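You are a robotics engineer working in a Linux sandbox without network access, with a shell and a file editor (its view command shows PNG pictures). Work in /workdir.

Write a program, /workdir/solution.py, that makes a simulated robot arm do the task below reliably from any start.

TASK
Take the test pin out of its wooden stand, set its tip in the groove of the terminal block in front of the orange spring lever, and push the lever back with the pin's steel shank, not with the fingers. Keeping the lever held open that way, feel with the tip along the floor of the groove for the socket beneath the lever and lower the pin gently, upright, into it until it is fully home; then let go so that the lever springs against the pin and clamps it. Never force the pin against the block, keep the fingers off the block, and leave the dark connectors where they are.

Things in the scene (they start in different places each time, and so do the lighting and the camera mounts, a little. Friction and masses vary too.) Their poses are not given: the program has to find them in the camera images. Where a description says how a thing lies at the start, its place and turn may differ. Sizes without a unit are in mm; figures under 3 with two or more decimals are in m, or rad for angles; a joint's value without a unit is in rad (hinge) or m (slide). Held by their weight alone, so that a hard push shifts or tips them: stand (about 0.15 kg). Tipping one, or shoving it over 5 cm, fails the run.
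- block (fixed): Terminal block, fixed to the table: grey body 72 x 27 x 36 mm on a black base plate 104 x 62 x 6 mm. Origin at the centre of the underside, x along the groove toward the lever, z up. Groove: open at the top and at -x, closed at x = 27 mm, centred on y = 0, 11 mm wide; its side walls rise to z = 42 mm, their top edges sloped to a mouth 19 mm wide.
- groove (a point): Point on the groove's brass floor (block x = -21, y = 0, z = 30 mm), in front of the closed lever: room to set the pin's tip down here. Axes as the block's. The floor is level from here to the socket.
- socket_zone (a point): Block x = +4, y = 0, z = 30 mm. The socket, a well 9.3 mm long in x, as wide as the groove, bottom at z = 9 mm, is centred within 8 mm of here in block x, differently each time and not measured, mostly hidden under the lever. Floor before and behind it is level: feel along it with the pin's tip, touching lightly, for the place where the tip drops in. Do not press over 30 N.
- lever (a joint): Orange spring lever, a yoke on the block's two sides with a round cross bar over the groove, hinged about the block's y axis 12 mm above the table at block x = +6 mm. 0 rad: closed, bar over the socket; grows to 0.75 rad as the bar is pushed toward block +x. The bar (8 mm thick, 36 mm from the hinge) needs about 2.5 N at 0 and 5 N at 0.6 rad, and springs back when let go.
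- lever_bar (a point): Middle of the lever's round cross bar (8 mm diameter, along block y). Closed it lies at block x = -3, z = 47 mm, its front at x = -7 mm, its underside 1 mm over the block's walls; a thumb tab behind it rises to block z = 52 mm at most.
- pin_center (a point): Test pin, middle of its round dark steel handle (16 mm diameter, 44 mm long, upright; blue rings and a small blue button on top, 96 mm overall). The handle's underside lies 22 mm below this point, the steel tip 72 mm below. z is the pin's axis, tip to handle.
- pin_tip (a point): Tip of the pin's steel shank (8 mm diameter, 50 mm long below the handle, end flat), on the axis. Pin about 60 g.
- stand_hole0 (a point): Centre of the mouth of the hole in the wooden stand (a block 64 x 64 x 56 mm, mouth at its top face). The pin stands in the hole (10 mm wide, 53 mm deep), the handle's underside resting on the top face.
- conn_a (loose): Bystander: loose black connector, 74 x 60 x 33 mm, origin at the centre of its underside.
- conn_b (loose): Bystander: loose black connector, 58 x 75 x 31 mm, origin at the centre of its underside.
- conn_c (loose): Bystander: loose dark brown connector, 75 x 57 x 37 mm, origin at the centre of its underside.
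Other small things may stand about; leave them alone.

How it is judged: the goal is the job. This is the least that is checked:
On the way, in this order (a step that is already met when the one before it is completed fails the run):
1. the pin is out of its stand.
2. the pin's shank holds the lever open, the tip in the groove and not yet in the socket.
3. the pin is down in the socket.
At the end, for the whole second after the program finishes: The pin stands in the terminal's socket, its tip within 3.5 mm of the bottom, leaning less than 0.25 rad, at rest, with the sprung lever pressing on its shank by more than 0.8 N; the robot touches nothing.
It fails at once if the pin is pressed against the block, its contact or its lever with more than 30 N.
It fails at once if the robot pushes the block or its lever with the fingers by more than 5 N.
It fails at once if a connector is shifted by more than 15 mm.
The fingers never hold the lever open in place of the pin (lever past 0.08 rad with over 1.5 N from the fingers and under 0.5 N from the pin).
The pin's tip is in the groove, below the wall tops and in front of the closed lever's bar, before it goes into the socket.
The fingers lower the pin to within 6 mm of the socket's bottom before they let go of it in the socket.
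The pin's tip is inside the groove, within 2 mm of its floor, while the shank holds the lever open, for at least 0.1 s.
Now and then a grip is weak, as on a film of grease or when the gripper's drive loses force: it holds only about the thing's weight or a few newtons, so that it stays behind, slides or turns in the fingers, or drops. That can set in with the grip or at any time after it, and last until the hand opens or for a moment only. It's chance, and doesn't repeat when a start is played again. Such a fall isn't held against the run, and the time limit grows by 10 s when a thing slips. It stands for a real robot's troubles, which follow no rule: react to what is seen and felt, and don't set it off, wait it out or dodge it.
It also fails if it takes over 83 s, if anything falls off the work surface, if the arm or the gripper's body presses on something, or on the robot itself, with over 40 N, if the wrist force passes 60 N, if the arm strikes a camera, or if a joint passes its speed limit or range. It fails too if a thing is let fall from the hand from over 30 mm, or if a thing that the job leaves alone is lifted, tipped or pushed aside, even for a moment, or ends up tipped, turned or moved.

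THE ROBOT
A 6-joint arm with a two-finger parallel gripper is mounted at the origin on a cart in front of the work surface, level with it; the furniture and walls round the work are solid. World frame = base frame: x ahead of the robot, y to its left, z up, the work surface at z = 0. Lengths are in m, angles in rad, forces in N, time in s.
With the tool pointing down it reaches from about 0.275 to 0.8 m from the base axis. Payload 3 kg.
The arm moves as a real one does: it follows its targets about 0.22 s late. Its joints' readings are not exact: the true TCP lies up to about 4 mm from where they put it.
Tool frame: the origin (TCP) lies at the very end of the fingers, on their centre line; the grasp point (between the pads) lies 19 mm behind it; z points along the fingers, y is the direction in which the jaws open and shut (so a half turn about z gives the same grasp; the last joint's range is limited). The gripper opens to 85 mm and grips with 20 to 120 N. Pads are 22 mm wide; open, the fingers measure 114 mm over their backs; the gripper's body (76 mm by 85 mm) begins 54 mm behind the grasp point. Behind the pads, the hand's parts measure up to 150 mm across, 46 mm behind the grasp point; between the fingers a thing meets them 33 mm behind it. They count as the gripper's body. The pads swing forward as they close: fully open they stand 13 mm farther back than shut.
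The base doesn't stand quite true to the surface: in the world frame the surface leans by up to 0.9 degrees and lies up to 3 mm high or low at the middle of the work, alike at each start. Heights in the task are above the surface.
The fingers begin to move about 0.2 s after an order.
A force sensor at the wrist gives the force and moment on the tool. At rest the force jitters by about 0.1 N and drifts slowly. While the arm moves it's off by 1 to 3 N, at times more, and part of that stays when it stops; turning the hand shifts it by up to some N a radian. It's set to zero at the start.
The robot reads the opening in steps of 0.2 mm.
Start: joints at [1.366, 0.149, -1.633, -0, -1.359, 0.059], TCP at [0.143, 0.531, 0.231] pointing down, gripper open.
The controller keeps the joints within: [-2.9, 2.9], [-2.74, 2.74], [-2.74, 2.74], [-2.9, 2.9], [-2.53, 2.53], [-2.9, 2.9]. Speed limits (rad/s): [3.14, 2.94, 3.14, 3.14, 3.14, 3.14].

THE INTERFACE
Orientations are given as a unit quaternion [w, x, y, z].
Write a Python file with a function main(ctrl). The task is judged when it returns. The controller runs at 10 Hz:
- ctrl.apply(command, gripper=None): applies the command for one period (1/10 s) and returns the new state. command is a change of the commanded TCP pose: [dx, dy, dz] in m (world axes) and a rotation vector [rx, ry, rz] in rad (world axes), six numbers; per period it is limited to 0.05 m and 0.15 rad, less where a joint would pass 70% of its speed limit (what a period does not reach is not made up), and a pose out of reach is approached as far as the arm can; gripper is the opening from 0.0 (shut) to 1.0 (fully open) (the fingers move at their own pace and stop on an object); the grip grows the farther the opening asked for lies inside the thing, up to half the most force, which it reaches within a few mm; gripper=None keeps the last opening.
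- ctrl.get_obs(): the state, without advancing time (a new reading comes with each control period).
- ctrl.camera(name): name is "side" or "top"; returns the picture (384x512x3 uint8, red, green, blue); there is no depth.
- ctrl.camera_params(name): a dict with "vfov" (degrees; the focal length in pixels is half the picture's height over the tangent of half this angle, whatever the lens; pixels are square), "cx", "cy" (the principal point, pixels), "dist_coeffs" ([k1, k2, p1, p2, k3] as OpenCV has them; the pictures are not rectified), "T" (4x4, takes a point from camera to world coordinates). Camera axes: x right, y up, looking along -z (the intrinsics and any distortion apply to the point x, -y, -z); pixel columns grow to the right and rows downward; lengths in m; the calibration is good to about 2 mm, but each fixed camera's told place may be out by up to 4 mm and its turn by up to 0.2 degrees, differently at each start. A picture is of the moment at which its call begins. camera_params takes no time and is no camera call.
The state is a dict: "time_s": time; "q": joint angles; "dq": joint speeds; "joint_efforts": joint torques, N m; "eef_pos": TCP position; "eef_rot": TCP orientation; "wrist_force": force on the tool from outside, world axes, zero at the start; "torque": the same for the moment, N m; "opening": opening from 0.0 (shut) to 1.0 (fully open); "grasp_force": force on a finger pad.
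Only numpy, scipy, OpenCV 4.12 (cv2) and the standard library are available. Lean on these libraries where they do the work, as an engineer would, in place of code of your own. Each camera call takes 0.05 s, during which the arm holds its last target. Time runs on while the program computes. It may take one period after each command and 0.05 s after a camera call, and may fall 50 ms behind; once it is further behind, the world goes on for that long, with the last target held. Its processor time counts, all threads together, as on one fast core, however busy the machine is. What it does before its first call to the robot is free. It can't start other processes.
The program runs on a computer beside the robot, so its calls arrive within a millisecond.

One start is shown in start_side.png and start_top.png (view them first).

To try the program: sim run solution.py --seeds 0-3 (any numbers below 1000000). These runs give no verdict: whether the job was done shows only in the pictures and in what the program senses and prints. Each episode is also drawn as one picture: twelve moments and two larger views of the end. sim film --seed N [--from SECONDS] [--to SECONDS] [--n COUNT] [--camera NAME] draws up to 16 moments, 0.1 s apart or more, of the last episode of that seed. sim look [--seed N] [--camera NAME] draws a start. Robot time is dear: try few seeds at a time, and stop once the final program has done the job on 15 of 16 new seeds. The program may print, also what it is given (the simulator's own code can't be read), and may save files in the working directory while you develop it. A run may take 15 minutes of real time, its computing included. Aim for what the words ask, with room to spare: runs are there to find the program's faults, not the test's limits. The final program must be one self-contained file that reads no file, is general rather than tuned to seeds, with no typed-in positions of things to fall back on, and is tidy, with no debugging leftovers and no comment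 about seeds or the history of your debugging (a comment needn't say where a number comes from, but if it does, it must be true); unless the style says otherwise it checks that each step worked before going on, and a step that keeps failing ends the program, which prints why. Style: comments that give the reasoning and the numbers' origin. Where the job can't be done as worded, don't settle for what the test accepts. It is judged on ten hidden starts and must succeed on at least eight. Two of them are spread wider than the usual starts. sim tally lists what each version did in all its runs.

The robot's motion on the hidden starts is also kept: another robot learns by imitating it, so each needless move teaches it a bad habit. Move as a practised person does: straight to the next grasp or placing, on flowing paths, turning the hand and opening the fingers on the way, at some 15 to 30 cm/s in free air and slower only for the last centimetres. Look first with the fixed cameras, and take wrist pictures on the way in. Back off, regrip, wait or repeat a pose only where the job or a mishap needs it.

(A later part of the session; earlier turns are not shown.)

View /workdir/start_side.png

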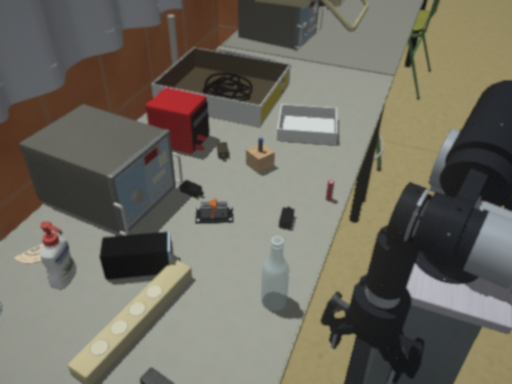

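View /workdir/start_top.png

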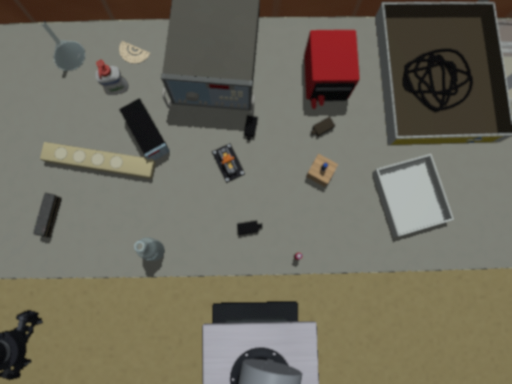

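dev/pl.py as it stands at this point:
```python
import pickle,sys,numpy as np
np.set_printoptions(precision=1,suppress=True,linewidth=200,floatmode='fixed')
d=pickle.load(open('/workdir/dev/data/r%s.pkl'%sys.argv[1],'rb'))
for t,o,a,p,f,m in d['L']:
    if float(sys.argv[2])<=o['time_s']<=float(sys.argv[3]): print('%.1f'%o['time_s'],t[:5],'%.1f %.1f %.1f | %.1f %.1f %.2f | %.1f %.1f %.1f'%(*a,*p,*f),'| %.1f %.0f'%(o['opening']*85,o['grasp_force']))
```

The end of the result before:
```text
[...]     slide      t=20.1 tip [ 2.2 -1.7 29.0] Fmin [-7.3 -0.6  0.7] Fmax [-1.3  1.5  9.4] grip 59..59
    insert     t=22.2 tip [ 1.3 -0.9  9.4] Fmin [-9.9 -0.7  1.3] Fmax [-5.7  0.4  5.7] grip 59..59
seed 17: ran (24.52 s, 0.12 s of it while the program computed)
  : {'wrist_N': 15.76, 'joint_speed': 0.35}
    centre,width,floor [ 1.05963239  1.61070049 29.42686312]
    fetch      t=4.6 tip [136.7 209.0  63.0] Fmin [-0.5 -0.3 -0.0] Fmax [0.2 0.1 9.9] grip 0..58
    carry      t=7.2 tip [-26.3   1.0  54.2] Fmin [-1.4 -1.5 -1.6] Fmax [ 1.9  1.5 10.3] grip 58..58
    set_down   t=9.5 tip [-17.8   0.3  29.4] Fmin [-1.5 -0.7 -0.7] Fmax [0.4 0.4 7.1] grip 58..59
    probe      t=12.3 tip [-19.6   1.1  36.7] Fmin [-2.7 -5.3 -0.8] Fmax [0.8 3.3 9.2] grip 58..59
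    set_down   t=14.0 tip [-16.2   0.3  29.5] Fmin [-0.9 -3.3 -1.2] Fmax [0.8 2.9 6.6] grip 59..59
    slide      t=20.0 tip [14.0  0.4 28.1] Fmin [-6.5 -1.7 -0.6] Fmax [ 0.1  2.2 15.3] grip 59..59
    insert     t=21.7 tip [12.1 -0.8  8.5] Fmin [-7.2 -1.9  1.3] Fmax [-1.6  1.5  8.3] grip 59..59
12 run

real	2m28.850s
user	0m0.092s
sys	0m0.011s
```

```bash
cd /workdir/dev; python3 pl.py 9 19.5 22.6; echo; python3 pl.py 11 18.8 21.8; echo; python3 pl.py 13 18.8 21; echo;python3 pl.py 17 18.5 21.8; python3 - <<'E'
import pickle,numpy as np
from scipy.spatial.transform import Rotation as R
np.set_printoptions(precision=1,suppress=True,linewidth=200,floatmode='fixed')
A=[];b=[]
for s in range(6,18):
    d=pickle.load(open('data/r%d.pkl'%s,'rb'));j=d['job'];Ri=R.from_rotvec([0,0,-j['yaw']])
    rel=j['block']-j['stand']
    e=lambda B,S:Ri.apply(B[:3]-S[:3]-rel)[1]*1e3
    sl=[l for l in d['L'] if l[0]=='slide']
    print(s,j['truth'],np.array([e(j['blocks'][k],j[n][k]) for n in('stands','blue') for k in(0,1)]),rel*1e3,'%.0f'%np.degrees(j['yaw']),(j['stands'][0]-j['stands'][1])[:2]*1e3)
    A.append([*rel[:2],1]);b.append(j['truth'][2]-30)
x=np.linalg.lstsq(A,b,rcond=None)[0];print(x,(np.array(A)@x-b).std())
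E
```

```text
19.6 slide -1.0 1.0 33.2 | -7.2 0.8 30.56 | -4.9 -0.0 6.1 | 14.5 59
19.6 slide -0.4 1.0 33.2 | -6.6 0.8 30.56 | -4.8 -0.1 5.6 | 14.5 59
19.8 slide 0.1 1.0 33.2 | -6.1 0.8 30.57 | -4.7 0.1 5.8 | 14.5 59
19.9 slide 0.7 1.0 33.3 | -5.3 0.8 30.84 | -3.6 0.2 -1.0 | 14.5 59
19.9 slide 0.8 1.0 33.0 | -4.0 0.9 31.62 | -4.3 -0.2 -1.2 | 14.5 59
20.1 slide 0.9 1.0 32.7 | -2.6 1.0 32.38 | -3.6 0.1 -1.5 | 14.5 59
20.1 slide 1.0 1.0 32.4 | -1.9 1.0 32.70 | -3.9 -0.1 -1.1 | 14.5 59
20.2 slide 1.1 1.0 32.1 | -0.6 1.1 32.69 | -4.5 -0.9 -1.0 | 14.5 59
20.4 slide 1.2 1.0 31.8 | 0.3 1.2 32.61 | -4.3 -1.1 -0.4 | 14.5 59
20.4 slide 1.3 0.9 31.5 | 0.8 1.2 32.51 | -4.3 -1.2 0.6 | 14.5 59
20.6 slide 1.4 0.9 31.2 | 1.3 1.3 32.34 | -4.6 -0.7 1.2 | 14.5 59
20.6 slide 1.5 0.9 30.9 | 1.5 1.4 32.13 | -4.1 -0.2 1.3 | 14.5 59
20.8 slide 1.6 0.9 30.6 | 1.6 1.4 31.77 | -4.2 -0.2 1.4 | 14.5 59
20.9 slide 1.7 0.9 30.3 | 1.6 1.4 31.43 | -4.1 0.0 1.3 | 14.5 59
20.9 slide 1.8 0.9 30.0 | 1.7 1.4 31.10 | -4.2 -0.3 1.6 | 14.5 59
21.1 slide 1.9 0.9 29.7 | 1.8 1.4 30.77 | -4.2 -0.2 1.4 | 14.5 59
21.1 slide 2.0 0.9 29.4 | 1.8 1.4 30.53 | -4.8 -0.0 6.2 | 14.5 59
21.2 slide 2.5 0.9 29.4 | 2.0 1.4 30.50 | -5.8 -0.2 5.6 | 14.5 59
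21.4 slide 3.1 0.9 29.4 | 2.3 1.5 30.48 | -6.3 -0.5 6.5 | 14.5 59
21.4 slide 3.6 0.9 29.4 | 2.7 1.5 30.45 | -6.6 -0.5 6.8 | 14.5 59
21.6 slide 4.2 0.9 29.5 | 3.2 1.6 30.38 | -6.7 -0.6 6.2 | 14.5 59
21.6 slide 4.7 0.9 29.5 | 3.7 1.6 30.33 | -6.6 -0.9 5.6 | 14.5 59
21.8 slide 5.3 0.9 29.5 | 4.2 1.7 30.23 | -6.2 -1.3 4.5 | 14.5 59
21.9 slide 5.8 0.8 29.5 | 4.7 1.6 30.12 | -5.6 -0.5 3.0 | 14.5 59
21.9 slide 6.4 0.8 29.4 | 5.2 1.3 29.95 | -4.6 0.7 0.8 | 14.5 59
22.1 slide 6.5 0.8 29.1 | 5.0 1.2 29.94 | -4.1 1.0 0.6 | 14.5 59
22.1 slide 6.6 0.8 28.8 | 5.3 1.2 29.82 | -4.6 0.7 1.4 | 14.5 59
22.2 slide 6.7 0.8 28.5 | 5.4 1.2 29.63 | -4.7 0.4 1.5 | 14.5 59
22.4 slide 6.8 0.8 28.2 | 5.4 1.2 29.36 | -4.6 0.0 1.4 | 14.5 59
22.4 slide 6.9 0.8 27.9 | 5.8 1.2 29.03 | -4.6 -0.3 1.5 | 14.5 59
22.6 inser 6.9 0.8 26.7 | 6.4 1.0 28.73 | -5.2 0.4 1.6 | 14.5 59

18.9 slide -3.2 1.1 32.1 | -9.5 0.7 29.29 | -6.2 0.4 11.2 | 14.5 60
19.0 slide -2.6 1.1 32.2 | -9.3 0.6 29.33 | -6.1 0.8 9.5 | 14.5 60
19.1 slide -2.1 1.1 32.3 | -8.8 0.6 29.35 | -5.6 0.4 8.0 | 14.5 60
19.2 slide -1.5 1.1 32.3 | -8.2 0.6 29.36 | -5.5 0.4 7.3 | 14.5 59
19.3 slide -1.0 1.1 32.4 | -7.7 0.6 29.38 | -5.1 0.3 6.4 | 14.5 59
19.4 slide -0.4 1.1 32.4 | -7.2 0.6 29.38 | -5.0 0.2 5.8 | 14.5 59
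19.5 slide 0.1 1.1 32.4 | -6.6 0.6 29.39 | -5.2 0.4 5.5 | 14.5 59
19.6 slide 0.7 1.1 32.4 | -6.0 0.6 29.40 | -5.1 0.2 5.3 | 14.5 59
19.7 slide 1.2 1.1 32.4 | -5.5 0.5 29.56 | -3.6 0.2 -1.2 | 14.5 58
19.8 slide 1.3 1.1 32.1 | -4.2 0.6 30.43 | -3.6 0.0 -1.5 | 14.5 58
19.9 slide 1.4 1.1 31.8 | -2.5 0.8 31.37 | -4.0 -0.2 -1.5 | 14.5 59
20.0 slide 1.5 1.1 31.5 | -1.6 0.9 31.81 | -3.9 -0.2 -1.4 | 14.5 59
20.1 slide 1.6 1.1 31.2 | -0.3 1.0 31.85 | -4.5 -1.5 -0.9 | 14.5 59
20.2 slide 1.7 1.1 30.9 | 0.7 1.2 31.85 | -4.3 -0.6 -0.4 | 14.5 59
20.3 slide 1.8 1.1 30.6 | 1.2 1.3 31.77 | -4.4 -0.7 0.7 | 14.5 59
20.4 slide 1.9 1.1 30.3 | 1.7 1.3 31.60 | -4.4 -0.2 1.1 | 14.5 59
20.5 slide 2.0 1.1 30.0 | 1.9 1.4 31.32 | -4.4 0.1 0.8 | 14.5 59
20.6 slide 2.1 1.1 29.7 | 2.0 1.4 30.98 | -4.3 0.2 1.0 | 14.5 59
20.7 slide 2.2 1.1 29.4 | 2.0 1.4 30.67 | -4.5 -0.0 1.1 | 14.5 59
20.8 slide 2.3 1.1 29.1 | 2.1 1.4 30.34 | -4.6 0.1 1.0 | 14.5 59
20.9 slide 2.4 1.1 28.8 | 2.1 1.4 30.01 | -4.5 0.0 1.1 | 14.5 59
21.0 slide 2.5 1.1 28.5 | 2.2 1.5 29.67 | -4.7 0.1 1.2 | 14.5 59
21.1 slide 2.6 1.1 28.2 | 2.3 1.5 29.36 | -4.7 -0.0 1.5 | 14.5 59
21.2 slide 2.7 1.1 27.9 | 2.4 1.5 29.04 | -4.5 0.1 1.4 | 14.5 59
21.3 slide 2.8 1.1 27.6 | 2.4 1.5 28.72 | -4.2 0.3 1.3 | 14.5 59
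21.4 slide 2.9 1.1 27.3 | 2.5 1.5 28.40 | -4.4 0.1 1.2 | 14.5 59
21.5 slide 3.0 1.1 27.0 | 2.6 1.2 28.07 | -4.2 1.0 0.9 | 14.5 59
21.6 inser 3.0 1.1 25.8 | 2.7 1.0 27.72 | -4.3 0.2 1.2 | 14.5 59
21.7 inser 3.0 1.1 24.6 | 2.9 1.1 27.26 | -4.8 0.2 1.1 | 14.5 59
21.8 inser 3.0 1.1 23.4 | 3.3 1.1 26.56 | -4.8 0.1 1.2 | 14.5 59

18.9 slide 7.2 -0.1 29.5 | 5.0 -0.2 30.38 | -6.5 1.1 5.1 | 14.5 59
19.0 slide 7.8 -0.0 29.5 | 5.5 -0.2 30.36 | -6.5 0.8 5.0 | 14.5 59
19.1 slide 8.3 -0.0 29.5 | 6.0 -0.2 30.35 | -6.3 0.9 5.4 | 14.5 59
19.2 slide 8.9 -0.0 29.5 | 6.5 -0.2 30.31 | -6.8 1.1 5.1 | 14.5 59
19.3 slide 9.4 0.0 29.5 | 7.1 -0.2 30.29 | -6.5 1.1 5.0 | 14.5 59
19.4 slide 10.0 0.0 29.5 | 7.6 -0.2 30.26 | -6.4 1.5 4.7 | 14.5 59
19.5 slide 10.5 0.1 29.5 | 8.1 -0.2 30.18 | -6.8 1.2 4.1 | 14.5 59
19.6 slide 11.1 0.1 29.4 | 8.6 -0.2 30.12 | -6.6 1.3 3.3 | 14.5 59
19.7 slide 11.6 0.2 29.4 | 9.1 -0.2 29.95 | -6.1 1.2 1.9 | 14.5 59
19.8 slide 12.2 0.2 29.3 | 9.7 -0.2 29.72 | -5.3 1.6 0.2 | 14.5 59
19.9 slide 12.3 0.3 29.0 | 10.2 -0.2 29.63 | -5.3 1.4 0.7 | 14.5 59
20.0 slide 12.4 0.4 28.7 | 10.6 -0.1 29.55 | -6.8 1.0 3.0 | 14.5 59
20.1 slide 12.9 0.4 28.7 | 10.8 -0.0 29.50 | -8.0 0.2 4.8 | 14.5 60
20.2 slide 13.5 0.4 28.7 | 11.2 0.1 29.47 | -8.4 -0.5 6.1 | 14.5 60
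20.3 slide 14.0 0.4 28.7 | 11.6 0.2 29.48 | -10.5 -0.6 8.1 | 14.5 60
20.4 slide 14.6 0.4 28.8 | 11.8 0.1 29.50 | -10.7 0.4 7.9 | 14.5 60
20.5 slide 15.1 0.4 28.8 | 12.0 0.0 29.54 | -11.3 0.7 8.3 | 14.5 60
20.6 slide 15.7 0.4 28.9 | 12.3 -0.0 29.55 | -12.3 1.1 8.4 | 14.5 61
20.7 slide 16.2 0.4 29.0 | 12.5 -0.0 29.59 | -13.8 1.4 9.2 | 14.5 61
20.8 slide 16.8 0.5 29.1 | 12.7 -0.1 29.58 | -15.2 1.4 9.5 | 14.5 62

18.5 slide 9.5 0.1 28.6 | 7.3 0.4 29.56 | -5.7 -0.3 5.4 | 14.5 59
18.6 slide 10.0 0.1 28.6 | 7.8 0.4 29.54 | -5.7 -0.4 5.2 | 14.5 59
18.7 slide 10.6 0.1 28.6 | 8.3 0.4 29.55 | -6.2 -0.2 5.3 | 14.5 59
18.8 slide 11.1 0.1 28.6 | 8.9 0.4 29.50 | -6.3 -0.3 5.1 | 14.5 59
18.9 slide 11.7 0.1 28.6 | 9.4 0.4 29.50 | -6.1 -0.4 4.8 | 14.5 59
19.0 slide 12.2 0.1 28.6 | 9.9 0.4 29.47 | -6.4 -0.6 4.5 | 14.5 59
19.1 slide 12.8 0.1 28.6 | 10.4 0.4 29.44 | -6.4 -0.9 4.1 | 14.5 59
19.2 slide 13.3 0.0 28.6 | 10.9 0.5 29.37 | -6.5 -0.9 3.8 | 14.5 59
19.3 slide 13.9 0.0 28.5 | 11.4 0.5 29.30 | -6.5 -0.7 3.4 | 14.5 59
19.4 slide 14.4 0.0 28.5 | 11.9 0.5 29.22 | -6.2 -1.1 2.1 | 14.5 59
19.5 slide 15.0 -0.0 28.4 | 12.5 0.6 29.04 | -5.1 -1.7 0.3 | 14.5 59
19.6 slide 15.1 -0.1 28.1 | 13.0 0.6 28.93 | -5.3 -1.7 0.1 | 14.5 59
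19.7 slide 15.2 -0.2 27.8 | 13.4 0.5 28.84 | -5.1 -1.5 0.8 | 14.5 59
19.8 slide 15.3 -0.2 27.5 | 13.6 0.5 28.69 | -5.0 -1.4 1.6 | 14.5 59
19.9 slide 15.4 -0.3 27.2 | 13.8 0.5 28.50 | -5.3 -1.5 1.2 | 14.5 59
20.0 slide 15.5 -0.4 26.9 | 14.0 0.4 28.11 | -5.7 -0.5 1.1 | 14.5 59
20.1 inser 15.5 -0.4 25.7 | 14.1 0.4 27.75 | -5.9 -0.4 1.3 | 14.5 59
20.2 inser 15.5 -0.4 24.5 | 14.1 0.3 27.24 | -6.4 -0.2 1.7 | 14.5 59
20.3 inser 15.5 -0.4 23.3 | 14.2 0.2 26.52 | -7.1 0.2 1.8 | 14.5 59
20.4 inser 15.5 -0.4 22.1 | 14.2 0.2 25.45 | -6.8 -0.4 2.0 | 14.5 59
20.5 inser 15.4 -0.4 20.9 | 14.1 0.4 23.96 | -6.2 -0.6 1.9 | 14.5 59
20.6 inser 15.4 -0.4 19.7 | 14.1 0.4 22.70 | -6.3 -0.9 2.3 | 14.5 59
20.7 inser 15.4 -0.4 18.5 | 14.1 0.4 21.51 | -6.3 -0.9 2.2 | 14.5 59
20.8 inser 15.4 -0.4 17.3 | 14.1 0.4 20.29 | -6.5 -1.0 2.4 | 14.5 59
20.9 inser 15.4 -0.4 16.1 | 14.1 0.5 19.10 | -6.6 -1.4 2.4 | 14.5 59
21.0 inser 15.4 -0.5 14.9 | 14.1 0.4 17.90 | -7.0 -1.2 2.5 | 14.5 59
21.1 inser 15.4 -0.5 13.7 | 14.1 0.4 16.70 | -7.2 -1.9 2.3 | 14.5 59
21.2 inser 15.4 -0.6 12.5 | 14.0 0.4 15.48 | -6.7 -1.2 2.3 | 14.5 59
21.3 inser 15.3 -0.7 11.3 | 13.8 0.2 14.21 | -4.9 0.0 1.3 | 14.5 59
21.4 inser 15.3 -0.7 10.2 | 13.4 -0.0 12.58 | -4.3 0.9 1.5 | 14.5 59
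21.5 inser 15.4 -0.6 9.4 | 12.2 -0.3 10.41 | -1.9 1.5 1.4 | 14.5 59
21.6 inser 15.5 -0.6 8.8 | 12.1 -0.8 9.11 | -1.6 0.8 1.5 | 14.5 59
21.7 inser 15.7 -0.6 8.4 | 12.1 -0.8 8.54 | -2.6 1.3 8.3 | 14.5 59
6 [-2.2  4.0 30.6] [-1.3  1.3 -1.3 -1.8] [ 27.8 337.0   0.0] -10 [ 1.3 -1.8]
7 [-1.7  4.4 30.4] [-1.3  1.3 -1.3  1.3] [-33.5 299.3   0.0] -16 [-0.3  1.1]
8 [-2.4  4.4 29.4] [-1.4  1.4 -1.9  1.7] [ -55.5 -249.9    0.0] 17 [-1.8  9.3]
9 [ 1.0  3.8 30.5] [ 0.4 -0.4 -0.4 -1.1] [-15.7 348.8   0.0] 16 [  3.8 -11.5]
10 [-0.9  4.2 29.6] [-1.4  1.4 -0.5  2.5] [  42.8 -291.4    0.0] -20 [ 0.3 -4.3]
11 [ 1.1  3.6 29.4] [-0.7  0.7 -0.2  0.6] [  -2.1 -333.9    0.0] -26 [-12.9   1.2]
12 [-1.0  4.6 30.5] [-0.8  0.8 -0.7  0.6] [  9.8 243.2   0.0] -18 [-2.1  1.7]
13 [-1.1  2.5 30.4] [-0.5  0.5 -0.5 -0.4] [-78.9 308.2   0.0] -14 [3.8 1.9]
14 [-0.7  4.4 30.4] [-0.0  0.0 -0.5 -3.8] [-20.6 315.3   0.0] 21 [-4.1  4.1]
15 [-0.8  3.6 29.6] [-1.1  1.1 -0.8  2.6] [  11.2 -244.4    0.0] -26 [2.5 0.6]
16 [-1.9  3.4 30.4] [-1.7  1.7 -2.1 -2.5] [  4.9 268.4   0.0] -9 [-4.6  1.9]
17 [ 1.1  1.6 29.4] [-0.2  0.2 -0.2 -1.0] [ -20.5 -248.5    0.0] 28 [-3.4  9.5]
[ 2.4  1.8 -0.0] 0.039504983547232295
```

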